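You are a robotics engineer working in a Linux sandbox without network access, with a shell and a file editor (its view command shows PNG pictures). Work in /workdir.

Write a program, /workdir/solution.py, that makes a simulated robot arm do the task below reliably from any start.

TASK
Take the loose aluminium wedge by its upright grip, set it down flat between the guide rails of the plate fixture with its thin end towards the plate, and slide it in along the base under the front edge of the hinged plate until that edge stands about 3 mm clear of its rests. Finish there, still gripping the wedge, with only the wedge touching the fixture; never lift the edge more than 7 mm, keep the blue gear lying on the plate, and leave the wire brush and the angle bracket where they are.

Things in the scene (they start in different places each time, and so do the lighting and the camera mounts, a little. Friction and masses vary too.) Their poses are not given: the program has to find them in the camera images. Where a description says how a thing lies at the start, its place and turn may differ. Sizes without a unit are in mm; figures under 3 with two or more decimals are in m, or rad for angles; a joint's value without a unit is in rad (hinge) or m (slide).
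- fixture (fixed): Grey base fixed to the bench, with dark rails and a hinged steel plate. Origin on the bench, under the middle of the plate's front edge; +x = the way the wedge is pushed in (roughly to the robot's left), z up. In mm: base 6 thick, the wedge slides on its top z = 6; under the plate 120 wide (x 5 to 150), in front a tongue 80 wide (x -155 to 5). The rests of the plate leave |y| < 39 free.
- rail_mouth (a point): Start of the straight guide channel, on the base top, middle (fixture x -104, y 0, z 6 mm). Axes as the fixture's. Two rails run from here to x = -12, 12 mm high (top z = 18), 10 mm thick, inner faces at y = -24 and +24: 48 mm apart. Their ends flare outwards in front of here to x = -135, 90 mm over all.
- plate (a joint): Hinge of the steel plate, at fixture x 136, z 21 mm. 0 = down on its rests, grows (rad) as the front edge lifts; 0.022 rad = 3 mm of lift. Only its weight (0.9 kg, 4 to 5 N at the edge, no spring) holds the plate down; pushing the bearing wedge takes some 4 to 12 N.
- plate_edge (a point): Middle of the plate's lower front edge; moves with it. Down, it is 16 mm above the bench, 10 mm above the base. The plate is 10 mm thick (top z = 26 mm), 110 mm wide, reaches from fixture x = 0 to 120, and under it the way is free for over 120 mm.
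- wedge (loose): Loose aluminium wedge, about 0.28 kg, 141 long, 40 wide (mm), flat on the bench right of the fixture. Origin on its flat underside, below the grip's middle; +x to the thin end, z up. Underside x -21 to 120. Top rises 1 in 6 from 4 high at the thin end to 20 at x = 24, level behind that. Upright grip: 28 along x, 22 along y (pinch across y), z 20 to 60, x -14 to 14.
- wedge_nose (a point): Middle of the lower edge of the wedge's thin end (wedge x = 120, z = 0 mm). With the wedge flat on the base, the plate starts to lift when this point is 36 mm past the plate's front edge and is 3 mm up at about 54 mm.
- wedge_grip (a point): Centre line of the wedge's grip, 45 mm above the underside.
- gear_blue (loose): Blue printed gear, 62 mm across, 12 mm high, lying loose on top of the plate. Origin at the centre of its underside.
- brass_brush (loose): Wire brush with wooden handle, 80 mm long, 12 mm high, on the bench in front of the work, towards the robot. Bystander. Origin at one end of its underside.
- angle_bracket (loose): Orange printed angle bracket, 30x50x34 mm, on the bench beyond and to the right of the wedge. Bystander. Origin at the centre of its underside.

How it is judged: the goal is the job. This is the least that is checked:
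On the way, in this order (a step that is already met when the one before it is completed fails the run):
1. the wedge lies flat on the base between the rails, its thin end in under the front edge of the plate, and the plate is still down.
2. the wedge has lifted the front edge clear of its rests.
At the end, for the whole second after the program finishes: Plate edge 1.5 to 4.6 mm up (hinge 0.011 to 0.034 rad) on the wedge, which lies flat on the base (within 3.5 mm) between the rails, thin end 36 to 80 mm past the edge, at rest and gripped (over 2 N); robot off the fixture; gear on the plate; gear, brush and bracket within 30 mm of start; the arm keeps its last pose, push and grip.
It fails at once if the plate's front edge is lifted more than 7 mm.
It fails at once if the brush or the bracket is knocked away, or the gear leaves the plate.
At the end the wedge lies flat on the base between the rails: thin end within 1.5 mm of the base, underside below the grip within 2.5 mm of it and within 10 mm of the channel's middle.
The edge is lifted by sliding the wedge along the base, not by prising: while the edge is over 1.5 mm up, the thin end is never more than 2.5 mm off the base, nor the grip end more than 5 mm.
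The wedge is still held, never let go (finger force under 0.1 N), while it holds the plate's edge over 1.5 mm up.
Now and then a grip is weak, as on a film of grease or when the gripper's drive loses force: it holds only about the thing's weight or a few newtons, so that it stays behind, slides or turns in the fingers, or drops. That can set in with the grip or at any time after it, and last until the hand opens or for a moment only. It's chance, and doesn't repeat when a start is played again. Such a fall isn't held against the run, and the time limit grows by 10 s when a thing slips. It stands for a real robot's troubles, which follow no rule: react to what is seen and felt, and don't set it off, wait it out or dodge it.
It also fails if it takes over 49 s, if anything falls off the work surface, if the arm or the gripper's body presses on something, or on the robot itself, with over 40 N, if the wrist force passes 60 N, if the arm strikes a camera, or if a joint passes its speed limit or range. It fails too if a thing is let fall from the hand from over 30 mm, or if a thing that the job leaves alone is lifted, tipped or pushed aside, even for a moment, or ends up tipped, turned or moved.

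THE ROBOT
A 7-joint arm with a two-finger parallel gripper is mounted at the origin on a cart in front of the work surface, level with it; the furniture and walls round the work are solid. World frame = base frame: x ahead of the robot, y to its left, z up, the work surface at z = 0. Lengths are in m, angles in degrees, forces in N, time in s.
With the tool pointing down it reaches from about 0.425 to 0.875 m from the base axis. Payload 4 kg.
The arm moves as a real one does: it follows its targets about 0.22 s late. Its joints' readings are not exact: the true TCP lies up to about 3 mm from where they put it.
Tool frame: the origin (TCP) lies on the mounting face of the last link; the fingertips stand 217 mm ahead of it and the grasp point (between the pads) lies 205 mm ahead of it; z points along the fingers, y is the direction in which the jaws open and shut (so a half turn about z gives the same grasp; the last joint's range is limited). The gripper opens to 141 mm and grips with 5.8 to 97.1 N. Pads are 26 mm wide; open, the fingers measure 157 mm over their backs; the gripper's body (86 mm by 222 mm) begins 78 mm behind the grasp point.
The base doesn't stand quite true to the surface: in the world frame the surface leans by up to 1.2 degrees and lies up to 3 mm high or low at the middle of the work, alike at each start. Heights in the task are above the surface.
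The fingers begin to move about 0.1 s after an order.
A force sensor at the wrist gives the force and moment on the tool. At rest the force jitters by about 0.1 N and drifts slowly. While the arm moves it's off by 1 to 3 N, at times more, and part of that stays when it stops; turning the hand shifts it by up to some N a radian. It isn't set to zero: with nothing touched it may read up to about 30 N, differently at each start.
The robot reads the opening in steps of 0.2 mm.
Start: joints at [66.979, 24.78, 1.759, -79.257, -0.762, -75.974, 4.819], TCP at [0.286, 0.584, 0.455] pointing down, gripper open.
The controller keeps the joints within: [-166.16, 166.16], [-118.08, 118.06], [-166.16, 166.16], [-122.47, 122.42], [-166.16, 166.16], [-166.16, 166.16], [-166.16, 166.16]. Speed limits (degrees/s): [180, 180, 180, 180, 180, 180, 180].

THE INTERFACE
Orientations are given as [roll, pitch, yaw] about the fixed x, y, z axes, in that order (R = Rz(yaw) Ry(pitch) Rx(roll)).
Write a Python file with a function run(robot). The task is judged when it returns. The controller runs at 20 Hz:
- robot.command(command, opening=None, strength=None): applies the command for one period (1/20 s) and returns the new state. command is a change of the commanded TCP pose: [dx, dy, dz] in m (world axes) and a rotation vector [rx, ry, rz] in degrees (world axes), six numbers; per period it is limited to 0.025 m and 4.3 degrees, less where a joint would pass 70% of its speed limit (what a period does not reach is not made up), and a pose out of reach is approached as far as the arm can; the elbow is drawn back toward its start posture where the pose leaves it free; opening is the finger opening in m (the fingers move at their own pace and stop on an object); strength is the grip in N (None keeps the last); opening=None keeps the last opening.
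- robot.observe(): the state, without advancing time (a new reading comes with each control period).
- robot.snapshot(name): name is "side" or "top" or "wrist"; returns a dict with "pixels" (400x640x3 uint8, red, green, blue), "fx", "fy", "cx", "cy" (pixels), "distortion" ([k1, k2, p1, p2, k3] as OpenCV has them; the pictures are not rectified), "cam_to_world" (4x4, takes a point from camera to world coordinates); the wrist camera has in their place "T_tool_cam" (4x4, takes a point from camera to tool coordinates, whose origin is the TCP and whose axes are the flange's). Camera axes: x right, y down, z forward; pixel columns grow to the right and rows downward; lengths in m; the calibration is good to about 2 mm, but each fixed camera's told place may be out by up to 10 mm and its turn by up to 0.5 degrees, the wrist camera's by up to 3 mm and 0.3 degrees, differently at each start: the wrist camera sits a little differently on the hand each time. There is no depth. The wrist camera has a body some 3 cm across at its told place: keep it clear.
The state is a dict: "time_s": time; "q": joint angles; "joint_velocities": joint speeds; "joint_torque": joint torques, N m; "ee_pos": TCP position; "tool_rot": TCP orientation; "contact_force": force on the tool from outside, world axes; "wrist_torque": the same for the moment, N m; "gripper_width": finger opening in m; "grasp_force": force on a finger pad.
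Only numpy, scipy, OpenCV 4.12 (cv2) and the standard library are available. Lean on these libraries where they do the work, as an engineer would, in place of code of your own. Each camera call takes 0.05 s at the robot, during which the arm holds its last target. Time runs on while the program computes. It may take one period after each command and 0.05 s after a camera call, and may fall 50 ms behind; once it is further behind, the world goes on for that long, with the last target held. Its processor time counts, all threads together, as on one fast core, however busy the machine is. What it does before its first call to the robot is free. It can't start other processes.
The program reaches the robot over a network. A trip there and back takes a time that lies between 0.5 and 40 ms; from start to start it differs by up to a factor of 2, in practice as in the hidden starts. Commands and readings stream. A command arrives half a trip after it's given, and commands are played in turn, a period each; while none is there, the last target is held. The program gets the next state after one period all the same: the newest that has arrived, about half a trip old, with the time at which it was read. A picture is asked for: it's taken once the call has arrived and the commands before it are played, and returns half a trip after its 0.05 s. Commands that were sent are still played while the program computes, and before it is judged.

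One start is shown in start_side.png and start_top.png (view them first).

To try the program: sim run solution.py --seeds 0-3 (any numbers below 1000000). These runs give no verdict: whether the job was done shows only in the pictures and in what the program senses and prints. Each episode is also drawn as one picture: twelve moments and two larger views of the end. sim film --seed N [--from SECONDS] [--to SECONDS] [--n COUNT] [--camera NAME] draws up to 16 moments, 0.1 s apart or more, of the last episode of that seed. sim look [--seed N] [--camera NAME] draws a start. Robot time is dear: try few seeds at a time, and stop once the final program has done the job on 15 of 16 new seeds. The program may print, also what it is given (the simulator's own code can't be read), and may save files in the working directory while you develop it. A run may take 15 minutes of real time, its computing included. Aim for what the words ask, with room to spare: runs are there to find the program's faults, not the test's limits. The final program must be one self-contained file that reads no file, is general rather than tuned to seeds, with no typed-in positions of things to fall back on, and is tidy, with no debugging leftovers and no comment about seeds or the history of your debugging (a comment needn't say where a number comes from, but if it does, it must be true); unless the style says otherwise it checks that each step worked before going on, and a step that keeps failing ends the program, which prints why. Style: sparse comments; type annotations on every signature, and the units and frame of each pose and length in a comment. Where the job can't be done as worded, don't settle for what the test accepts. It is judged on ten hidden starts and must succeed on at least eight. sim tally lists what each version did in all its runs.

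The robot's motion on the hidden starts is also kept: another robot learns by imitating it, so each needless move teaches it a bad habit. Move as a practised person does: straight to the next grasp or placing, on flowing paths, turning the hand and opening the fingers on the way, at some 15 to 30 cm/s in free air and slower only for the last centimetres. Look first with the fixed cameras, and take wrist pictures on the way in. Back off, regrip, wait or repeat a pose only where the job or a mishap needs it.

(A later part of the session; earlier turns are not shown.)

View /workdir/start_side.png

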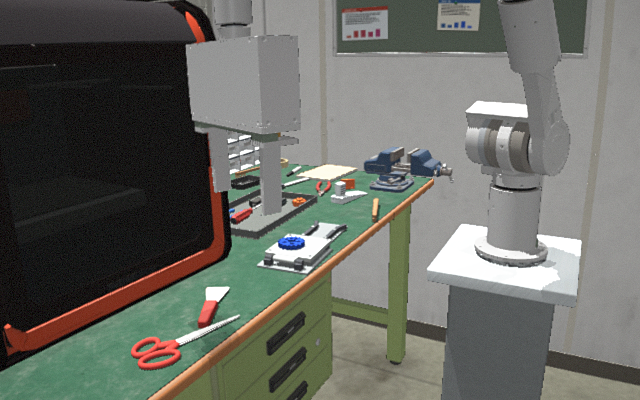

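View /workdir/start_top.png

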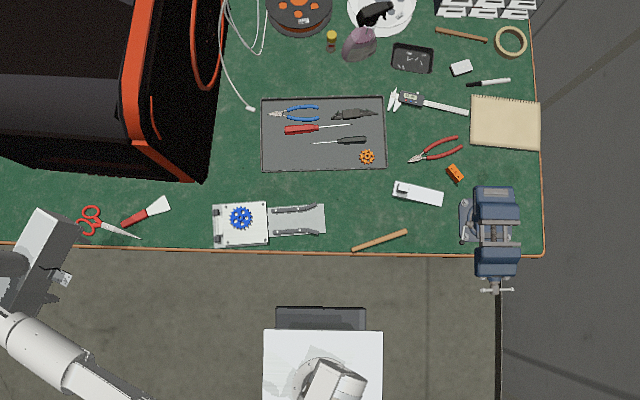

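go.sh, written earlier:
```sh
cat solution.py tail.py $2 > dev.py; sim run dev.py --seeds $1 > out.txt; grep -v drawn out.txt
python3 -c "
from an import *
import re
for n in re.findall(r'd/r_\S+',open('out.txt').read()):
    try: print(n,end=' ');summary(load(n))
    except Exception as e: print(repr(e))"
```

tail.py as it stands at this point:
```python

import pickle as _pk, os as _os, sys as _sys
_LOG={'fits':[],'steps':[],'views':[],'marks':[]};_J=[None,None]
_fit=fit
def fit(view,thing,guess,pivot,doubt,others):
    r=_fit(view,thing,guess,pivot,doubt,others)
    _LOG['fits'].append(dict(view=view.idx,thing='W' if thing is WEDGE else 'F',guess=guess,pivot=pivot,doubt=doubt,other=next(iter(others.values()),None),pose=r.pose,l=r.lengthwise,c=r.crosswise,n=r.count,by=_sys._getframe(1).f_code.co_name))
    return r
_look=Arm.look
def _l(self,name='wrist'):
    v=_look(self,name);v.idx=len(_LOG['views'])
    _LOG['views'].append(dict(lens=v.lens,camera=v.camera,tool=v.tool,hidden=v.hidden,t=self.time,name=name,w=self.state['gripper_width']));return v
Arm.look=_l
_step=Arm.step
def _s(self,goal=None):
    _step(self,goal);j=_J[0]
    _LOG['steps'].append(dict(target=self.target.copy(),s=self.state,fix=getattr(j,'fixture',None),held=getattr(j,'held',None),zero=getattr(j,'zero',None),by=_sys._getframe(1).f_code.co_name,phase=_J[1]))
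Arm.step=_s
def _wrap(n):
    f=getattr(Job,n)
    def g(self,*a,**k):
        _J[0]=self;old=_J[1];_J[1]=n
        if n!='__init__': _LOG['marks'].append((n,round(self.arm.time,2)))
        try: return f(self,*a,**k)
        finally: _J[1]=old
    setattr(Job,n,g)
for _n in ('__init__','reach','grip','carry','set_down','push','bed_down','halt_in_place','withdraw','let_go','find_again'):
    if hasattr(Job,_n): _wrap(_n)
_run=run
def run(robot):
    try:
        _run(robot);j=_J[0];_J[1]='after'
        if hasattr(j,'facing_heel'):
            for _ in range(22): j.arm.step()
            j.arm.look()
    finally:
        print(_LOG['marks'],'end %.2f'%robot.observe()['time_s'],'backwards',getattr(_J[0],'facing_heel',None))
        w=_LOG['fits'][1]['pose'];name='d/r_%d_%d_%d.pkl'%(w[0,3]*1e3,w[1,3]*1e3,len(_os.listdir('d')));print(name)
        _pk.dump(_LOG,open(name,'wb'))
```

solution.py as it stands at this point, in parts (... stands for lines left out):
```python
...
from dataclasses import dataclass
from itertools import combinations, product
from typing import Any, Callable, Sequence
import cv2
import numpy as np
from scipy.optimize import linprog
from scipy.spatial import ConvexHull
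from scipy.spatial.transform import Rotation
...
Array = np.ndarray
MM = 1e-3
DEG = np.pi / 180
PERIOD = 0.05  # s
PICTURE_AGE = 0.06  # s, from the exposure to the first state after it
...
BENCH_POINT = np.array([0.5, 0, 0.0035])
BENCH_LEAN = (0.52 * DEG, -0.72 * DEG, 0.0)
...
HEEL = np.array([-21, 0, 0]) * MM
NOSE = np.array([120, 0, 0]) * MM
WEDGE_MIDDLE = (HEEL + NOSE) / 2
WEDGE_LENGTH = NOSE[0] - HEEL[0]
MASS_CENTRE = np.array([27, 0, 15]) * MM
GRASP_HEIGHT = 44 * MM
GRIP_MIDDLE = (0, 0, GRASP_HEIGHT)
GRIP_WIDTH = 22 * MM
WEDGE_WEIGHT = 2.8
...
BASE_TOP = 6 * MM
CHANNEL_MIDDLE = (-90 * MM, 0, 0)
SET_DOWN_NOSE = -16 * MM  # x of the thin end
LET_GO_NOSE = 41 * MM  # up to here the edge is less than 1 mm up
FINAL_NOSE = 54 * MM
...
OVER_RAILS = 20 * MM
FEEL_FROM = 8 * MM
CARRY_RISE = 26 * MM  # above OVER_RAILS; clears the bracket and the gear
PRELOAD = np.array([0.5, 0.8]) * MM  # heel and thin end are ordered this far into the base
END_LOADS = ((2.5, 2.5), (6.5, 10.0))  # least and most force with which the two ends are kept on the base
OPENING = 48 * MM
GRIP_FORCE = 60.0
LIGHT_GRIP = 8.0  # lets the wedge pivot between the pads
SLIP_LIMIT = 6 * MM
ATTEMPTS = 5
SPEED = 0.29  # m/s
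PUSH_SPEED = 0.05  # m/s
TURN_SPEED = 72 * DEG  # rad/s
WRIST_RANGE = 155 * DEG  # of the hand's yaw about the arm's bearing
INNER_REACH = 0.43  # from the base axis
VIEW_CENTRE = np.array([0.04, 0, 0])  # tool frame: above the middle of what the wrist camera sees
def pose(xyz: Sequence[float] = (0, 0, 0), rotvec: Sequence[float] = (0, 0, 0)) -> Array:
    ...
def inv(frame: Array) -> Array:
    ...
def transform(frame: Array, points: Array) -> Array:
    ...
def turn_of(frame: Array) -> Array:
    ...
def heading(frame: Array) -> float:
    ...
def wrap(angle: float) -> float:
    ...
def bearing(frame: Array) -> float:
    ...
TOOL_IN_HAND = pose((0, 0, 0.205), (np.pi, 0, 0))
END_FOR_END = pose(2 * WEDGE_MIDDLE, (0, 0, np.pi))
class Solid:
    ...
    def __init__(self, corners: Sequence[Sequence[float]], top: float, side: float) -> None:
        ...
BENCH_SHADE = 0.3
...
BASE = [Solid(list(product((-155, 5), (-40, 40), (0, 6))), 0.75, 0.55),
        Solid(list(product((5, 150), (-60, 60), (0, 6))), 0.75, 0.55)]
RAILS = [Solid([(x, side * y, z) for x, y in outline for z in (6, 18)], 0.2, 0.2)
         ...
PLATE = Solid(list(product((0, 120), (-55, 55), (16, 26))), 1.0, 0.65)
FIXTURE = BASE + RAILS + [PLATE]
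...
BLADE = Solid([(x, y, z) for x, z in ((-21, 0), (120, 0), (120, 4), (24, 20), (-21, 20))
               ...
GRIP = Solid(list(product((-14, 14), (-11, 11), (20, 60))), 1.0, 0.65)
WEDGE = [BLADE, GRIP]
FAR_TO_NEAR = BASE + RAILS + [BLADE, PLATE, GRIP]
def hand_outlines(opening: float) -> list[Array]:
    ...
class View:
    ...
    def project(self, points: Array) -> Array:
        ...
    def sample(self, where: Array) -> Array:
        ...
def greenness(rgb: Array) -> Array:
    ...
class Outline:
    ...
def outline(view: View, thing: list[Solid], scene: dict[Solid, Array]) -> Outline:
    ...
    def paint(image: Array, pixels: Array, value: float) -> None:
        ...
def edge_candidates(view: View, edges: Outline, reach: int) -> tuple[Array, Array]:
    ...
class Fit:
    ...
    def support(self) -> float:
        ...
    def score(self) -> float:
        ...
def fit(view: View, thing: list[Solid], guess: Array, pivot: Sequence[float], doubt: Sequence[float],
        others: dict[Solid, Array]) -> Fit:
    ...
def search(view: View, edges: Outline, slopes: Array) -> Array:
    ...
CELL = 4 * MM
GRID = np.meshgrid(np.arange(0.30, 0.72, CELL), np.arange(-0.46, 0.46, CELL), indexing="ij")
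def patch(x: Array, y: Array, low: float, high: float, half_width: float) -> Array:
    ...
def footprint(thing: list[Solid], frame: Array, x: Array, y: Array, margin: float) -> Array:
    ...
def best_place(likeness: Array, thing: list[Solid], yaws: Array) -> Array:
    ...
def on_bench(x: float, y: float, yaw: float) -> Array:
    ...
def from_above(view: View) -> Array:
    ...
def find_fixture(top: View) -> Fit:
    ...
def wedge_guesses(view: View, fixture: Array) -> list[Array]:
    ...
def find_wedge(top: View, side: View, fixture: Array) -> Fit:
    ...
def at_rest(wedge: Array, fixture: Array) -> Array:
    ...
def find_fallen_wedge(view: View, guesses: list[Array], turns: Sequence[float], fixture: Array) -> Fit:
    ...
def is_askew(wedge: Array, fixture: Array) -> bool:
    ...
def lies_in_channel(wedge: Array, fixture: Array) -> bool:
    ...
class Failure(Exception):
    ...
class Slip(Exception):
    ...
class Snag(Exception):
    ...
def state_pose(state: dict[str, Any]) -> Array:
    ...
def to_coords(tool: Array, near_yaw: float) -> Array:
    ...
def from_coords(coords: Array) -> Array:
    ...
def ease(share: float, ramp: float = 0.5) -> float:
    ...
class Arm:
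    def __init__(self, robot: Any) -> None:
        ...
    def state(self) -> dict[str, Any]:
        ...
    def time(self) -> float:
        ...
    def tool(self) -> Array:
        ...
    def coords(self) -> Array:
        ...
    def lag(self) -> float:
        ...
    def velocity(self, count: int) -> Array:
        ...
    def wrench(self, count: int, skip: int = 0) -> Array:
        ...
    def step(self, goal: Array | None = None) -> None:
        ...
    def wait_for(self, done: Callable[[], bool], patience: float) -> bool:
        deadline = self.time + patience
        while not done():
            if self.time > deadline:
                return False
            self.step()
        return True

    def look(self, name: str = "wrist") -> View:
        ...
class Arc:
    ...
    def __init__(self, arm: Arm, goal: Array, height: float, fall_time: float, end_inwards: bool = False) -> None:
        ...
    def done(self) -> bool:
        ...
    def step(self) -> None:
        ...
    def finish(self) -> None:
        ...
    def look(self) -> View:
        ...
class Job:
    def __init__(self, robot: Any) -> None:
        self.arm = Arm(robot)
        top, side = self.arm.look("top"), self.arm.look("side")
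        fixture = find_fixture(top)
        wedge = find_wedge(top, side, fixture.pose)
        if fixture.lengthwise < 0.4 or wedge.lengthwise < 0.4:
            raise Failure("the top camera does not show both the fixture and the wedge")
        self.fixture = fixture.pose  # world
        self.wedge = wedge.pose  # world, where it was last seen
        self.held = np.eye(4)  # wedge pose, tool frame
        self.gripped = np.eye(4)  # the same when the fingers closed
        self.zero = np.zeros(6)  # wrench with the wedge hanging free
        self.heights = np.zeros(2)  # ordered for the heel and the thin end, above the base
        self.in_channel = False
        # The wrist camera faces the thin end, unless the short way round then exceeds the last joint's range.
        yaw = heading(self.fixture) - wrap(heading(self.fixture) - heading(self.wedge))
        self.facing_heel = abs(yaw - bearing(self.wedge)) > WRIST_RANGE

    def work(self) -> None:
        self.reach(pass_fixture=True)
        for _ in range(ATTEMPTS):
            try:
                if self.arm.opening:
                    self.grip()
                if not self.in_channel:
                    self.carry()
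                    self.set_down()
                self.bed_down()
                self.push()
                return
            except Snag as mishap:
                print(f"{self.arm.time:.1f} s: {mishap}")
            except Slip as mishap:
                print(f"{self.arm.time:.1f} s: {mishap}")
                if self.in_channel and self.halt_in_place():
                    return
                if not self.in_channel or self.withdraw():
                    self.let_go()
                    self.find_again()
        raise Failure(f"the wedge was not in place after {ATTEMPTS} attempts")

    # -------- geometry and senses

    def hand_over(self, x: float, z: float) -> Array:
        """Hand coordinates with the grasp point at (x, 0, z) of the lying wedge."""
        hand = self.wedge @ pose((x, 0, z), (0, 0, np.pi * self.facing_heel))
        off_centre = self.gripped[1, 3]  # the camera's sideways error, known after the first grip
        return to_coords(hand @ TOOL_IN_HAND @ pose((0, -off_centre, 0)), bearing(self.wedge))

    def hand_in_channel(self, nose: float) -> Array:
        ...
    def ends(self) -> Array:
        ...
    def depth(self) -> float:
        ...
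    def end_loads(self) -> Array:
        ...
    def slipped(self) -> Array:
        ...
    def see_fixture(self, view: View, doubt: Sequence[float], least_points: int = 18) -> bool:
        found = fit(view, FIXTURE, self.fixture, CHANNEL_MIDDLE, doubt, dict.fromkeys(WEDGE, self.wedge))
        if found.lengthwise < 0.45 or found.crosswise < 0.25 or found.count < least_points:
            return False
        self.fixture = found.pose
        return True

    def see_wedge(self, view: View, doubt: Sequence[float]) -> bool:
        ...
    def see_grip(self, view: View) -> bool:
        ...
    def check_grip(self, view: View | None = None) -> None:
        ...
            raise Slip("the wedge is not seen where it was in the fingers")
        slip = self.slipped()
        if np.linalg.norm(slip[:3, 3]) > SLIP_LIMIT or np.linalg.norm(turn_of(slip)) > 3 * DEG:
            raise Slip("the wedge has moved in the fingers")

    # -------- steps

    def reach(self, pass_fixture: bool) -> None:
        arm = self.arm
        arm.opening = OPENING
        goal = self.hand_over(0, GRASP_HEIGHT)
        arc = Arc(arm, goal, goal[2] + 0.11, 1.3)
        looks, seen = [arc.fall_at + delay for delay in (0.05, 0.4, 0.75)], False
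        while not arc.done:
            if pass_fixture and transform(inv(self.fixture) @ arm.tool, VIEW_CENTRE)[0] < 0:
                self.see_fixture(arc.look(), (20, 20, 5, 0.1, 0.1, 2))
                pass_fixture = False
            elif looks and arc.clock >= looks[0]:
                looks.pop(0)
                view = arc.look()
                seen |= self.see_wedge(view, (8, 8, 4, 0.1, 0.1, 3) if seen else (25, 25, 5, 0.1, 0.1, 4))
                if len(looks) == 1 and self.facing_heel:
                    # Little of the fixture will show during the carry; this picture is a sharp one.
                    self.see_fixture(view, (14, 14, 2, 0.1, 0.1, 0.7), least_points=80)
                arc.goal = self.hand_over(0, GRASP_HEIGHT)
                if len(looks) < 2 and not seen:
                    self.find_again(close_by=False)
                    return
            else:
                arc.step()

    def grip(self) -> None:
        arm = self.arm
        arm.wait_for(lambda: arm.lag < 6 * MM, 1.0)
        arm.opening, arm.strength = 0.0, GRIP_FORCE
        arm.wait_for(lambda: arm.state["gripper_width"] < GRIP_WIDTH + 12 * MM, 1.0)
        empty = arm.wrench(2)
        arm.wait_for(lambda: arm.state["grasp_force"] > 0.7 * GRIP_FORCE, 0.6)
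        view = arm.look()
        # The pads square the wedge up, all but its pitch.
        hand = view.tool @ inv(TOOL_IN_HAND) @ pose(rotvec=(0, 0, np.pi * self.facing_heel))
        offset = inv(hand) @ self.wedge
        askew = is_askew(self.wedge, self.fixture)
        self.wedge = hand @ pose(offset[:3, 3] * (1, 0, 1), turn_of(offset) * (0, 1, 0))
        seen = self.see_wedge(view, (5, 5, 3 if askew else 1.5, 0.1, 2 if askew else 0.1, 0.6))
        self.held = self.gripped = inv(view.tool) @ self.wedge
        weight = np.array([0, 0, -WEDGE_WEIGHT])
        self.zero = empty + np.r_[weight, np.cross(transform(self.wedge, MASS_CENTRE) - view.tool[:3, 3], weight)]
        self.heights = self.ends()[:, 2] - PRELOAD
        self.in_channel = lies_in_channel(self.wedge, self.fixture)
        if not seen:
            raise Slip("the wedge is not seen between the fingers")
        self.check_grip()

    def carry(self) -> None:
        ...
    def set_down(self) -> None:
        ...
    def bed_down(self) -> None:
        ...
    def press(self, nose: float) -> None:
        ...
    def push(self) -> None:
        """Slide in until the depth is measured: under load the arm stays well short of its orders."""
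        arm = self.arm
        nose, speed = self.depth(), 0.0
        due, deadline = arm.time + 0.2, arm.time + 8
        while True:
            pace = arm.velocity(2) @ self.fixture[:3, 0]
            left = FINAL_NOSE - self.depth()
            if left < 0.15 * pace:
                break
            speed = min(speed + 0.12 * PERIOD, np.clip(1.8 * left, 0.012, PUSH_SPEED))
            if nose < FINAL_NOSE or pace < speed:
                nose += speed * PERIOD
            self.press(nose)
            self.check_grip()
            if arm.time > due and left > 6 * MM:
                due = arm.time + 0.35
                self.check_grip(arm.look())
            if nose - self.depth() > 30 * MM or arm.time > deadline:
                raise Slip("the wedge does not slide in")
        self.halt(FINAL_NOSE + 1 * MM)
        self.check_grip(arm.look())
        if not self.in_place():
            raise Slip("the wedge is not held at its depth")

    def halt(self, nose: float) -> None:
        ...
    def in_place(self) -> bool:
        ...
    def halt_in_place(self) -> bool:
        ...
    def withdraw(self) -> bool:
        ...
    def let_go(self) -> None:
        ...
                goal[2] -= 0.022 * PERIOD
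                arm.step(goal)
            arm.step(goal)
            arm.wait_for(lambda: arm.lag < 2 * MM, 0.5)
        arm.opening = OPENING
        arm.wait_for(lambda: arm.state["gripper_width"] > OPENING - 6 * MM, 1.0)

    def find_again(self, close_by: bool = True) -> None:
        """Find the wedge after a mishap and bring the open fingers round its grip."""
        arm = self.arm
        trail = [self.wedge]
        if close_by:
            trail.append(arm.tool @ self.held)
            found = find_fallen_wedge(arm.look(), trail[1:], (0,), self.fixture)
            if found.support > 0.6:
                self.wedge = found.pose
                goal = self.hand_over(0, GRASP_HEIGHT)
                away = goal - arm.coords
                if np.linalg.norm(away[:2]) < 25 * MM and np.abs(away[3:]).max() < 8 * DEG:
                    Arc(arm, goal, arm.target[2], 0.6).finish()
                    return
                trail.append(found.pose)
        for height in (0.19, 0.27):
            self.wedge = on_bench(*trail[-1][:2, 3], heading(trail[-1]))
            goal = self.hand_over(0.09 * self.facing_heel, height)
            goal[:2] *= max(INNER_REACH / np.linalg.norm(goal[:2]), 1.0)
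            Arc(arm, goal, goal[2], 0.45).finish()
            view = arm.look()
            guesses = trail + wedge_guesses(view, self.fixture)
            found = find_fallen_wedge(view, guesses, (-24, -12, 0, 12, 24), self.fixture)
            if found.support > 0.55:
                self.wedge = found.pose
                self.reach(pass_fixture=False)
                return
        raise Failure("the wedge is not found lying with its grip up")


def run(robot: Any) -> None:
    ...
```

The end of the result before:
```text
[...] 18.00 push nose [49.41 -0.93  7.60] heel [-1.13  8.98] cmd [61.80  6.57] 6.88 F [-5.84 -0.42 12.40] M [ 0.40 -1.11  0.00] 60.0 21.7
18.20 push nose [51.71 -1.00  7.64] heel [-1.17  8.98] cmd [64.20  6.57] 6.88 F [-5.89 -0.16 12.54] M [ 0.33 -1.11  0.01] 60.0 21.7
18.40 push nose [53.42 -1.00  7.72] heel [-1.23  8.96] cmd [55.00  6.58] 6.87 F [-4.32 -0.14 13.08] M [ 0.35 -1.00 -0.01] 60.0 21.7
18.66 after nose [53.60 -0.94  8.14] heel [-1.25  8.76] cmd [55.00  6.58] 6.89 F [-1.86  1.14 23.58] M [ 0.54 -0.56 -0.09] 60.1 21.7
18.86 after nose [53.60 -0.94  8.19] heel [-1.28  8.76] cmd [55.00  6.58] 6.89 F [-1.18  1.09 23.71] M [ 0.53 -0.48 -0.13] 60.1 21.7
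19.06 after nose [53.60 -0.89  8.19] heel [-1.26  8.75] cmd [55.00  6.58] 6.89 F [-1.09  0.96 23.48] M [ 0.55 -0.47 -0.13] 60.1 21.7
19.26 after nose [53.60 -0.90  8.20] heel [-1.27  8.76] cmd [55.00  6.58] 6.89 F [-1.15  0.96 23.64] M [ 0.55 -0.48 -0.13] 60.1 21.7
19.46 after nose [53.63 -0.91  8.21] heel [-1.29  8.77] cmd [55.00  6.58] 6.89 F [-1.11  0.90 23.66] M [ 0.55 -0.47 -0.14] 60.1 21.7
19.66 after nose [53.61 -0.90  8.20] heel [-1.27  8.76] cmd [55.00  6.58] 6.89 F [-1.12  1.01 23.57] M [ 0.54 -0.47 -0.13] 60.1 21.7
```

```bash
cd /workdir; python3 - <<'E'
s=open('solution.py').read()
def rep(a,b):
    global s
    assert a in s,a
    s=s.replace(a,b)
rep("np.clip(1.8 * left, 0.012, PUSH_SPEED)","np.clip(1.8 * left, 0.015, PUSH_SPEED)")
rep("or pace < speed:","or pace < 1.4 * speed:")
a=s.index("        # The wrist camera faces the thin end");b=s.index("        for _ in range(ATTEMPTS)")
s=s[:a]+'''        self.facing_heel = self.must_face_heel()

    def work(self) -> None:
        if not self.reach(pass_fixture=True):
            self.search_from_above([self.wedge])
'''+s[b:]
rep('''    def hand_over(''','''    def must_face_heel(self) -> bool:
        """The wrist camera faces the thin end, unless the short way round then overturns the last joint."""
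        yaw = heading(self.fixture) - wrap(heading(self.fixture) - heading(self.wedge))
        return abs(yaw - bearing(self.wedge)) > WRIST_RANGE

    def hand_over(''')
rep('''    def reach(self, pass_fixture: bool) -> None:
''','''    def reach(self, pass_fixture: bool) -> bool:
        """Bring the open fingers round the grip; false if the wrist camera misses the wedge on the way."""
''')
rep('''                    self.find_again(close_by=False)
                    return
            else:
                arc.step()
''','''                    return False
            else:
                arc.step()
        return True
''')
rep('''        self.wedge = hand @ pose(offset[:3, 3] * (1, 0, 1), turn_of(offset) * (0, 1, 0))
        seen = self.see_wedge(view, (5, 5, 3 if askew else 1.5, 0.1, 2 if askew else 0.1, 0.6))
''','''        guess = hand @ pose(offset[:3, 3] * (1, 0, 1), turn_of(offset) * (0, 1, 0))
        doubt = (5, 5, 3, 0.1, 2, 0.6) if is_askew(self.wedge, self.fixture) else (5, 5, 1.5, 0.1, 0.1, 0.6)
        found = fit(view, WEDGE, guess, (0, 0, 0), doubt, dict.fromkeys(FIXTURE, self.fixture))
        seen = found.crosswise > 0.35
        self.wedge = found.pose if seen else guess
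''')
rep("        askew = is_askew(self.wedge, self.fixture)\n","")
a=s.index("    def find_again(");b=s.index("def run(")
s=s[:a]+'''    def find_again(self) -> None:
        """Find the wedge after a slip and bring the open fingers round its grip."""
        arm = self.arm
        below = arm.tool @ self.held
        found = find_fallen_wedge(arm.look(), [below, below @ END_FOR_END], (0,), self.fixture)
        trail = [self.wedge, below]
        if found.support > 0.6:
            self.wedge = found.pose
            goal = self.hand_over(0, GRASP_HEIGHT)
            away = goal - arm.coords
            if np.linalg.norm(away[:2]) < 25 * MM and np.abs(away[3:]).max() < 8 * DEG:
                Arc(arm, goal, arm.target[2], 0.6).finish()
                return
            trail.insert(0, found.pose)
        self.search_from_above(trail)

    def search_from_above(self, trail: list[Array]) -> None:
        """Rise until the wedge shows, then reach for it. trail: likely world poses, the latest last."""
        last = on_bench(*trail[-1][:2, 3], heading(trail[-1]))
        for height in (0.19, 0.27):
            self.wedge = last
            goal = self.hand_over(0.09 * self.facing_heel, height)
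            goal[:2] *= max(INNER_REACH / np.linalg.norm(goal[:2]), 1.0)
            Arc(self.arm, goal, goal[2], 0.45).finish()
            view = self.arm.look()
            guesses = trail + wedge_guesses(view, self.fixture)
            found = find_fallen_wedge(view, guesses, (-24, -12, 0, 12, 24), self.fixture)
            if found.support > 0.55:
                self.wedge = found.pose
                if abs(self.hand_over(0, 0)[3] - goal[3]) > 60 * DEG:
                    self.facing_heel = self.must_face_heel()
                if self.reach(pass_fixture=False):
                    return
        raise Failure("the wedge is not found lying with its grip up")


'''+s[b:]
open('solution.py','w').write(s)
s=open('tail.py').read();rep("'find_again'","'find_again','search_from_above'");open('tail.py','w').write(s)
import json
json.dump([dict(phase='carry',when='dt>1.0',opening=.02197,shut=99),
dict(phase='carry',when='j.ends()[1,0]>-.11 and dt>1',opening=.026,shut=.3),
dict(phase='carry',when='dt>1.6',opening=.0223,dur=.1)],open('inj.json','w'))
E
sed -n '/^class Failure/,$p' solution.py; for s in 27 16 25; do bash go.sh $s inject.py; done
```

```text
class Failure(Exception):
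    """A step that cannot be made to work."""


class Slip(Exception):
    """The wedge is no longer where it was in the fingers."""


class Snag(Exception):
    """The wedge, still well held, did not go in between the rails."""


def state_pose(state: dict[str, Any]) -> Array:
    """Tool pose, world."""
    return pose(state["ee_pos"], Rotation.from_euler("xyz", state["tool_rot"], degrees=True).as_rotvec())


def to_coords(tool: Array, near_yaw: float) -> Array:
    """A tool pose as [x, y, z of the grasp point, yaw, tilt about x, tilt about y], world."""
    upright = tool @ inv(TOOL_IN_HAND)
    yaw = near_yaw + wrap(heading(upright) - near_yaw)
    return np.r_[upright[:3, 3], yaw, turn_of(upright @ pose(rotvec=(0, 0, -yaw)))[:2]]


def from_coords(coords: Array) -> Array:
    return pose(coords[:3], (*coords[4:], 0)) @ pose(rotvec=(0, 0, coords[3])) @ TOOL_IN_HAND


def ease(share: float, ramp: float = 0.5) -> float:
    """0 to 1, at an even pace between smooth ramps that each take `ramp` of the time."""
    share = min(max(share, 0.0), 1.0)
    if share > 0.5:
        return 1 - ease(1 - share, ramp)
    rising = min(share, ramp)
    return (rising / 2 - ramp / (2 * np.pi) * np.sin(np.pi * rising / ramp) + share - rising) / (1 - ramp)


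class Arm:
    def __init__(self, robot: Any) -> None:
        self.robot = robot
        self.states = [robot.observe()]
        pointing_down = pose(self.tool[:3, 3], (0, 0, heading(self.tool))) @ pose(rotvec=(np.pi, 0, 0))
        self.target = to_coords(pointing_down, 0.0)  # as last ordered
        self.opening: float | None = None
        self.strength = GRIP_FORCE

    @property
    def state(self) -> dict[str, Any]:
        return self.states[-1]

    @property
    def time(self) -> float:
        return self.state["time_s"]

    @property
    def tool(self) -> Array:
        return state_pose(self.state)

    @property
    def coords(self) -> Array:
        return to_coords(self.tool, self.target[3])

    @property
    def lag(self) -> float:
        return float(np.linalg.norm((self.coords - self.target)[:3]))

    def velocity(self, count: int) -> Array:
        """Mean velocity of the grasp point, world, over the last `count` readings."""
        past = self.states[-1 - count]
        return (self.coords - to_coords(state_pose(past), 0.0))[:3] / max(self.time - past["time_s"], PERIOD)

    def wrench(self, count: int, skip: int = 0) -> Array:
        """Mean force and moment about the TCP, world axes, over `count` readings before the last `skip`."""
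        readings = self.states[-count - skip:][:count]
        return np.mean([np.r_[s["contact_force"], s["wrist_torque"]] for s in readings], axis=0)

    def step(self, goal: Array | None = None) -> None:
        """One period towards the coordinates `goal`, within what the controller takes in full."""
        change = np.zeros(6) if goal is None else goal - self.target
        change /= max(1.0, np.linalg.norm(change[:3]) / 0.022, np.linalg.norm(change[3:]) / (4.2 * DEG))
        old, new = from_coords(self.target), from_coords(self.target + change)
        self.target = self.target + change
        command = np.r_[new[:3, 3] - old[:3, 3], turn_of(new @ inv(old)) / DEG]
        self.states.append(self.robot.command(command, opening=self.opening, strength=self.strength))

    def wait_for(self, done: Callable[[], bool], patience: float) -> bool:
        deadline = self.time + patience
        while not done():
            if self.time > deadline:
                return False
            self.step()
        return True

    def look(self, name: str = "wrist") -> View:
        shot = self.robot.snapshot(name)
        self.states.append(self.robot.observe())
        recent = self.states[-5:]
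        times = [s["time_s"] for s in recent]
        path = np.array([to_coords(state_pose(s), self.target[3]) for s in recent])
        tool = from_coords(np.array([np.interp(self.time - PICTURE_AGE, times, axis) for axis in path.T]))
        pixels = shot["pixels"].astype(np.float32)
        if name != "wrist":
            return View(pixels, shot, shot["cam_to_world"], tool, [])
        hidden = [transform(tool, hull) for hull in hand_outlines(self.state["gripper_width"])]
        return View(pixels, shot, tool @ shot["T_tool_cam"], tool, hidden)


class Arc:
    """One flowing move of the hand: up, across and down, to a goal that may be corrected on the way."""

    def __init__(self, arm: Arm, goal: Array, height: float, fall_time: float, end_inwards: bool = False) -> None:
        """goal: hand coordinates; height: world z from which the grasp point comes down; fall_time: s.

        end_inwards curves the path so that the elbow need not reverse, and stick, as the hand comes down.
        """
        self.arm, self.goal, self.height, self.fall_time = arm, goal, height, fall_time
        self.start, self.aim = arm.target.copy(), goal.copy()
        climb, way = height - self.start[2], (goal - self.start)[:2]
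        turn = np.linalg.norm((goal - self.start)[3:])
        self.cross_time = max(np.linalg.norm(way) / SPEED, turn / TURN_SPEED) + 0.7
        self.rise_time = 0.45 + 4 * climb if climb > 0 else self.cross_time
        self.cross_at = 0.6 * self.rise_time if climb > 0 else 0.0
        self.fall_at = self.cross_at + self.cross_time - 0.45
        radii = np.linalg.norm(np.linspace(self.start[:2], goal[:2], 20), axis=1)
        self.bulge = 1.3 * max(min(INNER_REACH, radii[0], radii[-1]) - radii.min(), 0.0)
        if end_inwards:
            self.bulge = max(self.bulge, (way @ goal[:2] / radii[-1] + 0.15 * np.linalg.norm(way)) / 4)
        self.clock = 0.0

    @property
    def done(self) -> bool:
        return self.clock >= self.fall_at + self.fall_time

    def step(self) -> None:
        self.clock += PERIOD
        self.aim += 0.35 * (self.goal - self.aim)
        across = ease((self.clock - self.cross_at) / self.cross_time, min(0.7 / self.cross_time, 0.5))
        down = ease((self.clock - self.fall_at) / self.fall_time)
        drop = self.height - self.aim[2]
        coords = self.start + across * (self.aim - self.start)
        coords[:2] *= 1 + 4 * across * (1 - across) * self.bulge / np.linalg.norm(coords[:2])
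        coords[:2] += across * (1 - down) * drop * np.tan([self.aim[5], -self.aim[4]])  # along the fingers
        coords[2] = self.start[2] + (self.height - self.start[2]) * ease(self.clock / self.rise_time) - drop * down
        self.arm.step(coords)

    def finish(self) -> None:
        while not self.done:
            self.step()

    def look(self) -> View:
        """Run a little ahead before the picture and catch up after it, so that the arm keeps its pace."""
        self.clock += PERIOD / 2
        self.step()
        self.clock += PERIOD / 2
        return self.arm.look()


# ---------------------------------------------------------------- the job

class Job:
    def __init__(self, robot: Any) -> None:
        self.arm = Arm(robot)
        top, side = self.arm.look("top"), self.arm.look("side")
        fixture = find_fixture(top)
        wedge = find_wedge(top, side, fixture.pose)
        if fixture.lengthwise < 0.4 or wedge.lengthwise < 0.4:
            raise Failure("the top camera does not show both the fixture and the wedge")
        self.fixture = fixture.pose  # world
        self.wedge = wedge.pose  # world, where it was last seen
        self.held = np.eye(4)  # wedge pose, tool frame
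        self.gripped = np.eye(4)  # the same when the fingers closed
        self.zero = np.zeros(6)  # wrench with the wedge hanging free
        self.heights = np.zeros(2)  # ordered for the heel and the thin end, above the base
        self.in_channel = False
        self.facing_heel = self.must_face_heel()

    def work(self) -> None:
        if not self.reach(pass_fixture=True):
            self.search_from_above([self.wedge])
        for _ in range(ATTEMPTS):
            try:
                if self.arm.opening:
                    self.grip()
                if not self.in_channel:
                    self.carry()
                    self.set_down()
                self.bed_down()
                self.push()
                return
            except Snag as mishap:
                print(f"{self.arm.time:.1f} s: {mishap}")
            except Slip as mishap:
                print(f"{self.arm.time:.1f} s: {mishap}")
                if self.in_channel and self.halt_in_place():
                    return
                if not self.in_channel or self.withdraw():
                    self.let_go()
                    self.find_again()
        raise Failure(f"the wedge was not in place after {ATTEMPTS} attempts")

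    # -------- geometry and senses

    def must_face_heel(self) -> bool:
        """The wrist camera faces the thin end, unless the short way round then overturns the last joint."""
        yaw = heading(self.fixture) - wrap(heading(self.fixture) - heading(self.wedge))
        return abs(yaw - bearing(self.wedge)) > WRIST_RANGE

    def hand_over(self, x: float, z: float) -> Array:
        """Hand coordinates with the grasp point at (x, 0, z) of the lying wedge."""
        hand = self.wedge @ pose((x, 0, z), (0, 0, np.pi * self.facing_heel))
        off_centre = self.gripped[1, 3]  # the camera's sideways error, known after the first grip
        return to_coords(hand @ TOOL_IN_HAND @ pose((0, -off_centre, 0)), bearing(self.wedge))

    def hand_in_channel(self, nose: float) -> Array:
        """Hand coordinates with the thin end at fixture x = nose and both ends at their ordered heights."""
        pitch = (self.heights[0] - self.heights[1]) / WEDGE_LENGTH
        wedge = self.fixture @ pose((nose, 0, BASE_TOP + self.heights[1]), (0, pitch, 0)) @ pose(-NOSE)
        return to_coords(wedge @ inv(self.held), 0.0)

    def ends(self) -> Array:
        """Heel and thin end of the held wedge, fixture frame, but with z above the base."""
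        wedge = inv(self.fixture) @ self.arm.tool @ self.held
        return transform(wedge, np.array([HEEL, NOSE])) - (0, 0, BASE_TOP)

    def depth(self) -> float:
        """Fixture x of the thin end."""
        return float(self.ends()[1, 0])

    def end_loads(self) -> Array:
        """Upward forces on the heel and the thin end."""
        force, moment = (self.arm.wrench(1) - self.zero).reshape(2, 3)
        wedge = self.arm.tool @ self.held
        moment = moment + np.cross(self.arm.tool[:3, 3] - transform(wedge, HEEL), force)
        nose = -moment @ wedge[:3, 1] / WEDGE_LENGTH
        return np.array([force @ wedge[:3, 2] - nose, nose])

    def slipped(self) -> Array:
        """Pose of the grip's middle in the frame it had when the fingers closed."""
        return inv(self.gripped @ pose(GRIP_MIDDLE)) @ self.held @ pose(GRIP_MIDDLE)

    def see_fixture(self, view: View, doubt: Sequence[float], least_points: int = 18) -> bool:
        found = fit(view, FIXTURE, self.fixture, CHANNEL_MIDDLE, doubt, dict.fromkeys(WEDGE, self.wedge))
        if found.lengthwise < 0.45 or found.crosswise < 0.25 or found.count < least_points:
            return False
        self.fixture = found.pose
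        return True

    def see_wedge(self, view: View, doubt: Sequence[float]) -> bool:
        found = fit(view, WEDGE, self.wedge, (0, 0, 0), doubt, dict.fromkeys(FIXTURE, self.fixture))
        if found.support < 0.4 or found.count < 30:
            return False
        self.wedge = found.pose
        return True

    def see_grip(self, view: View) -> bool:
        """Follow the wedge in the fingers. Shadows mimic edges, so a move must fit clearly better than none."""
        guess, fixture = view.tool @ self.held, dict.fromkeys(FIXTURE, self.fixture)
        found = fit(view, WEDGE, guess, GRIP_MIDDLE, (0.2, 0.2, 0.2, 0.05, 0.1, 0.05), fixture)
        if found.crosswise < 0.6:
            doubt = (16, 0.3, 2, 0.1, 0.5, 0.1) if self.in_channel else (6, 0.3, 10, 0.1, 6, 0.1)
            moved = fit(view, WEDGE, guess, GRIP_MIDDLE, doubt, fixture)
            if moved.crosswise > max(found.crosswise + 0.2, 0.5):
                found, move = moved, inv(guess) @ moved.pose
                self.held = self.held @ (pose((move[0, 3], 0, 0)) if self.in_channel else move)
        if found.crosswise < 0.3:
            return False
        self.wedge = view.tool @ self.held
        return True

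    def check_grip(self, view: View | None = None) -> None:
        state = self.arm.state
        if abs(state["gripper_width"] - GRIP_WIDTH) > 3 * MM:
            raise Slip("the grip is not between the fingers")
        if state["grasp_force"] < 0.5 * GRIP_FORCE and not (self.in_channel and self.depth() > LET_GO_NOSE):
            raise Slip("the fingers have lost force")
        if view is None:
            return
        if not self.see_grip(view):
            raise Slip("the wedge is not seen where it was in the fingers")
        slip = self.slipped()
        if np.linalg.norm(slip[:3, 3]) > SLIP_LIMIT or np.linalg.norm(turn_of(slip)) > 3 * DEG:
            raise Slip("the wedge has moved in the fingers")

    # -------- steps

    def reach(self, pass_fixture: bool) -> bool:
        """Bring the open fingers round the grip; false if the wrist camera misses the wedge on the way."""
        arm = self.arm
        arm.opening = OPENING
        goal = self.hand_over(0, GRASP_HEIGHT)
        arc = Arc(arm, goal, goal[2] + 0.11, 1.3)
        looks, seen = [arc.fall_at + delay for delay in (0.05, 0.4, 0.75)], False
        while not arc.done:
            if pass_fixture and transform(inv(self.fixture) @ arm.tool, VIEW_CENTRE)[0] < 0:
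                self.see_fixture(arc.look(), (20, 20, 5, 0.1, 0.1, 2))
                pass_fixture = False
            elif looks and arc.clock >= looks[0]:
                looks.pop(0)
                view = arc.look()
                seen |= self.see_wedge(view, (8, 8, 4, 0.1, 0.1, 3) if seen else (25, 25, 5, 0.1, 0.1, 4))
                if len(looks) == 1 and self.facing_heel:
                    # Little of the fixture will show during the carry; this picture is a sharp one.
                    self.see_fixture(view, (14, 14, 2, 0.1, 0.1, 0.7), least_points=80)
                arc.goal = self.hand_over(0, GRASP_HEIGHT)
                if len(looks) < 2 and not seen:
                    return False
            else:
                arc.step()
        return True

    def grip(self) -> None:
        arm = self.arm
        arm.wait_for(lambda: arm.lag < 6 * MM, 1.0)
        arm.opening, arm.strength = 0.0, GRIP_FORCE
        arm.wait_for(lambda: arm.state["gripper_width"] < GRIP_WIDTH + 12 * MM, 1.0)
        empty = arm.wrench(2)
        arm.wait_for(lambda: arm.state["grasp_force"] > 0.7 * GRIP_FORCE, 0.6)
        view = arm.look()
        # The pads square the wedge up, all but its pitch.
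        hand = view.tool @ inv(TOOL_IN_HAND) @ pose(rotvec=(0, 0, np.pi * self.facing_heel))
        offset = inv(hand) @ self.wedge
        guess = hand @ pose(offset[:3, 3] * (1, 0, 1), turn_of(offset) * (0, 1, 0))
        doubt = (5, 5, 3, 0.1, 2, 0.6) if is_askew(self.wedge, self.fixture) else (5, 5, 1.5, 0.1, 0.1, 0.6)
        found = fit(view, WEDGE, guess, (0, 0, 0), doubt, dict.fromkeys(FIXTURE, self.fixture))
        seen = found.crosswise > 0.35
        self.wedge = found.pose if seen else guess
        self.held = self.gripped = inv(view.tool) @ self.wedge
        weight = np.array([0, 0, -WEDGE_WEIGHT])
        self.zero = empty + np.r_[weight, np.cross(transform(self.wedge, MASS_CENTRE) - view.tool[:3, 3], weight)]
        self.heights = self.ends()[:, 2] - PRELOAD
        self.in_channel = lies_in_channel(self.wedge, self.fixture)
        if not seen:
            raise Slip("the wedge is not seen between the fingers")
        self.check_grip()

    def carry(self) -> None:
        arm = self.arm
        self.heights = np.full(2, OVER_RAILS)
        goal = self.hand_in_channel(SET_DOWN_NOSE)
        arc = Arc(arm, goal, goal[2] + CARRY_RISE, 0.85, end_inwards=True)
        due, doubt = 0.3, (14, 14, 3, 0.1, 0.1, 1.2)
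        while not arc.done:
            if arc.clock < due:
                arc.step()
                self.check_grip()
                continue
            view = arc.look()
            due = arc.clock + 0.3
            self.check_grip(view)
            if arc.clock > arc.fall_at + 0.2 and self.see_fixture(view, doubt):
                doubt = (5, 5, 3, 0.1, 0.1, 0.7)
            arc.goal = self.hand_in_channel(SET_DOWN_NOSE)

    def set_down(self) -> None:
        arm = self.arm
        view = arm.look()
        self.check_grip(view)
        if not self.see_fixture(view, (10, 10, 3, 0.1, 0.1, 0.7)):
            raise Snag("the rails are not seen below the wedge")
        deadline = arm.time + 5
        while True:
            ends = self.ends()
            if ends[:, 2].min() > FEEL_FROM:
                self.zero = arm.wrench(4, skip=2)
            if self.end_loads().sum() > (4.0 if ends[:, 2].min() > FEEL_FROM else 2.5):
                break
            if self.heights.min() < -6 * MM:
                raise Slip("the base is not felt under the wedge")
            if arm.time > deadline:
                raise Snag("the wedge does not come in line with the rails")
            if self.heights.min() < FEEL_FROM:
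                self.heights = self.heights - 0.008 * PERIOD
            elif np.abs(ends[:, 1]).max() < 2.3 * MM or ends[:, 2].max() < OVER_RAILS - 6 * MM:
                self.heights = self.heights - 0.025 * PERIOD
            arm.step(self.hand_in_channel(SET_DOWN_NOSE))
            self.check_grip()
        if ends[:, 2].min() > OVER_RAILS - 8 * MM:
            self.heights = ends[:, 2] + 3 * MM
            arm.step(self.hand_in_channel(SET_DOWN_NOSE))
            raise Snag("the wedge has met a rail")
        self.heights = ends[:, 2] - PRELOAD
        self.in_channel = True

    def bed_down(self) -> None:
        """Tip the wedge until it bears on the base with both ends."""
        nose, deadline = self.depth(), self.arm.time + 5
        while (afloat := self.end_loads() < 0.8).any():
            if self.arm.time > deadline or self.heights.min() < -10 * MM:
                raise Slip("the wedge does not come to lie flat")
            self.heights = self.heights - afloat * 0.002 * PERIOD
            self.press(nose)
            self.check_grip()

    def press(self, nose: float) -> None:
        """One period of keeping both ends lightly on the base, with the thin end at fixture x = nose."""
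        loads = self.end_loads()
        excess = np.clip(loads - loads.clip(*END_LOADS), -3, 8)
        self.heights = self.heights + excess * (0.25, 0.5) * MM * PERIOD
        self.arm.step(self.hand_in_channel(nose))

    def push(self) -> None:
        """Slide in until the depth is measured: under load the arm stays well short of its orders."""
        arm = self.arm
        nose, speed = self.depth(), 0.0
        due, deadline = arm.time + 0.2, arm.time + 8
        while True:
            pace = arm.velocity(2) @ self.fixture[:3, 0]
            left = FINAL_NOSE - self.depth()
            if left < 0.15 * pace:
                break
            speed = min(speed + 0.12 * PERIOD, np.clip(1.8 * left, 0.015, PUSH_SPEED))
            if nose < FINAL_NOSE or pace < 1.4 * speed:
                nose += speed * PERIOD
            self.press(nose)
            self.check_grip()
            if arm.time > due and left > 6 * MM:
                due = arm.time + 0.35
                self.check_grip(arm.look())
            if nose - self.depth() > 30 * MM or arm.time > deadline:
                raise Slip("the wedge does not slide in")
        self.halt(FINAL_NOSE + 1 * MM)
        self.check_grip(arm.look())
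        if not self.in_place():
            raise Slip("the wedge is not held at its depth")

    def halt(self, nose: float) -> None:
        """Let the wedge come to rest, with the thin end ordered to fixture x = nose."""
        for count in range(20):
            self.press(nose)
            if count >= 4 and np.linalg.norm(self.arm.velocity(3)) < 0.002:
                return

    def in_place(self) -> bool:
        return abs(self.depth() - FINAL_NOSE) < 4 * MM and self.arm.state["grasp_force"] > 4

    # -------- mishaps

    def halt_in_place(self) -> bool:
        """Stop pushing; true if the wedge is held at its depth all the same."""
        self.halt(self.depth())
        return self.see_grip(self.arm.look()) and self.in_place()

    def withdraw(self) -> bool:
        """Draw the wedge back until the plate is down enough to let go; false if the grip is too weak."""
        nose = self.depth()
        for _ in range(12):
            if self.depth() < LET_GO_NOSE:
                self.press(self.depth())
                return True
            if self.slipped()[0, 3] > SLIP_LIMIT:
                break
            for _ in range(5):
                nose = max(nose - 0.018 * PERIOD, self.depth() - 15 * MM)
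                self.press(nose)
            self.see_grip(self.arm.look())
        return False

    def let_go(self) -> None:
        """Open the hand, after lowering the wedge onto whatever is below if it still hangs in the fingers."""
        arm = self.arm
        if not self.in_channel:
            goal = arm.target.copy()
            goal[2] = min(goal[2], arm.coords[2])
            lowest = on_bench(*goal[:2], 0.0)[2, 3] + GRASP_HEIGHT
            start = arm.time
            while goal[2] > lowest and arm.state["gripper_width"] > GRIP_WIDTH - 3 * MM:
                if arm.time < start + 0.4:
                    zero = arm.wrench(3)
                else:
                    arm.strength = LIGHT_GRIP
                    if (arm.wrench(1) - zero)[2] > 6:
                        goal[2] = arm.coords[2] + 2 * MM
                        break
                goal[2] -= 0.022 * PERIOD
                arm.step(goal)
            arm.step(goal)
            arm.wait_for(lambda: arm.lag < 2 * MM, 0.5)
        arm.opening = OPENING
        arm.wait_for(lambda: arm.state["gripper_width"] > OPENING - 6 * MM, 1.0)

    def find_again(self) -> None:
        """Find the wedge after a slip and bring the open fingers round its grip."""
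        arm = self.arm
        below = arm.tool @ self.held
        found = find_fallen_wedge(arm.look(), [below, below @ END_FOR_END], (0,), self.fixture)
        trail = [self.wedge, below]
        if found.support > 0.6:
            self.wedge = found.pose
            goal = self.hand_over(0, GRASP_HEIGHT)
            away = goal - arm.coords
            if np.linalg.norm(away[:2]) < 25 * MM and np.abs(away[3:]).max() < 8 * DEG:
                Arc(arm, goal, arm.target[2], 0.6).finish()
                return
            trail.insert(0, found.pose)
        self.search_from_above(trail)

    def search_from_above(self, trail: list[Array]) -> None:
        """Rise until the wedge shows, then reach for it. trail: likely world poses, the latest last."""
        last = on_bench(*trail[-1][:2, 3], heading(trail[-1]))
        for height in (0.19, 0.27):
            self.wedge = last
            goal = self.hand_over(0.09 * self.facing_heel, height)
            goal[:2] *= max(INNER_REACH / np.linalg.norm(goal[:2]), 1.0)
            Arc(self.arm, goal, goal[2], 0.45).finish()
            view = self.arm.look()
            guesses = trail + wedge_guesses(view, self.fixture)
            found = find_fallen_wedge(view, guesses, (-24, -12, 0, 12, 24), self.fixture)
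            if found.support > 0.55:
                self.wedge = found.pose
                if abs(self.hand_over(0, 0)[3] - goal[3]) > 60 * DEG:
                    self.facing_heel = self.must_face_heel()
                if self.reach(pass_fixture=False):
                    return
        raise Failure("the wedge is not found lying with its grip up")


def run(robot: Any) -> None:
    try:
        job = Job(robot)
        job.work()
    except Failure as reason:
        print(f"Stopped: {reason}.")
    else:
        print(f"Done: the thin end is {job.depth() / MM:.1f} mm past the plate's edge.")
seed 27: stopped at 9.57 s: the force at the wrist passed 60 N (9.57 s, 0.17 s of it while the program computed)
  peaks (forces smoothed over 0.04 s; joint_speed as a share of its limit): {'wrist_N': 60.24, 'joint_speed': 0.45}
  printed:
    INJECT {'phase': 'carry', 'when': 'dt>1.0', 'opening': 0.02197, 'shut': 99} 5.9167
    6.5 s: the wedge has moved in the fingers
1 run
seed 16: ran (23.22 s, 0.92 s of it while the program computed)
  peaks (forces smoothed over 0.04 s; joint_speed as a share of its limit): {'wrist_N': 9.69, 'joint_speed': 0.36}
  printed:
    INJECT {'phase': 'carry', 'when': 'j.ends()[1,0]>-.11 and dt>1', 'opening': 0.026, 'shut': 0.3} 7.925
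    8.1 s: the grip is not between the fingers
    Done: the thin end is 55.0 mm past the plate's edge.
    [('reach', 0.12), ('grip', 4.63), ('carry', 5.05), ('let_go', 8.14), ('find_again', 9.24), ('search_from_above', 9.31), ('reach', 12.38), ('grip', 14.48), ('carry', 14.9), ('set_down', 16.66), ('bed_down', 18.07), ('push', 18.22)] end 21.92 backwards False
    d/r_506_-294_23.pkl
1 run
d/r_506_-294_23.pkl onset 36.1 entry|y| [0.06 0.33] touch [2.97 2.88] after: depth 55.1..55.4 y 0.5 dz [ 0.15 -1.15] minload [2.72 0.28] plate 3.2 stay 0.50 q4 -121.3 q7 97
seed 25: ran (13.73 s, 0.91 s of it while the program computed)
  peaks (forces smoothed over 0.04 s; joint_speed as a share of its limit): {'wrist_N': 5.26, 'joint_speed': 0.28}
  printed:
    INJECT {'phase': 'carry', 'when': 'dt>1.6', 'opening': 0.0223, 'dur': 0.1} 6.675
    6.8 s: the fingers have lost force
    Stopped: the wedge is not found lying with its grip up.
    [('reach', 0.12), ('grip', 4.62), ('carry', 5.03), ('let_go', 6.83), ('find_again', 7.83), ('search_from_above', 7.89)] end 12.43 backwards False
    d/r_483_-282_24.pkl
1 run
d/r_483_-282_24.pkl IndexError('too many indices for array: array is 1-dimensional, but 3 were indexed')
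```

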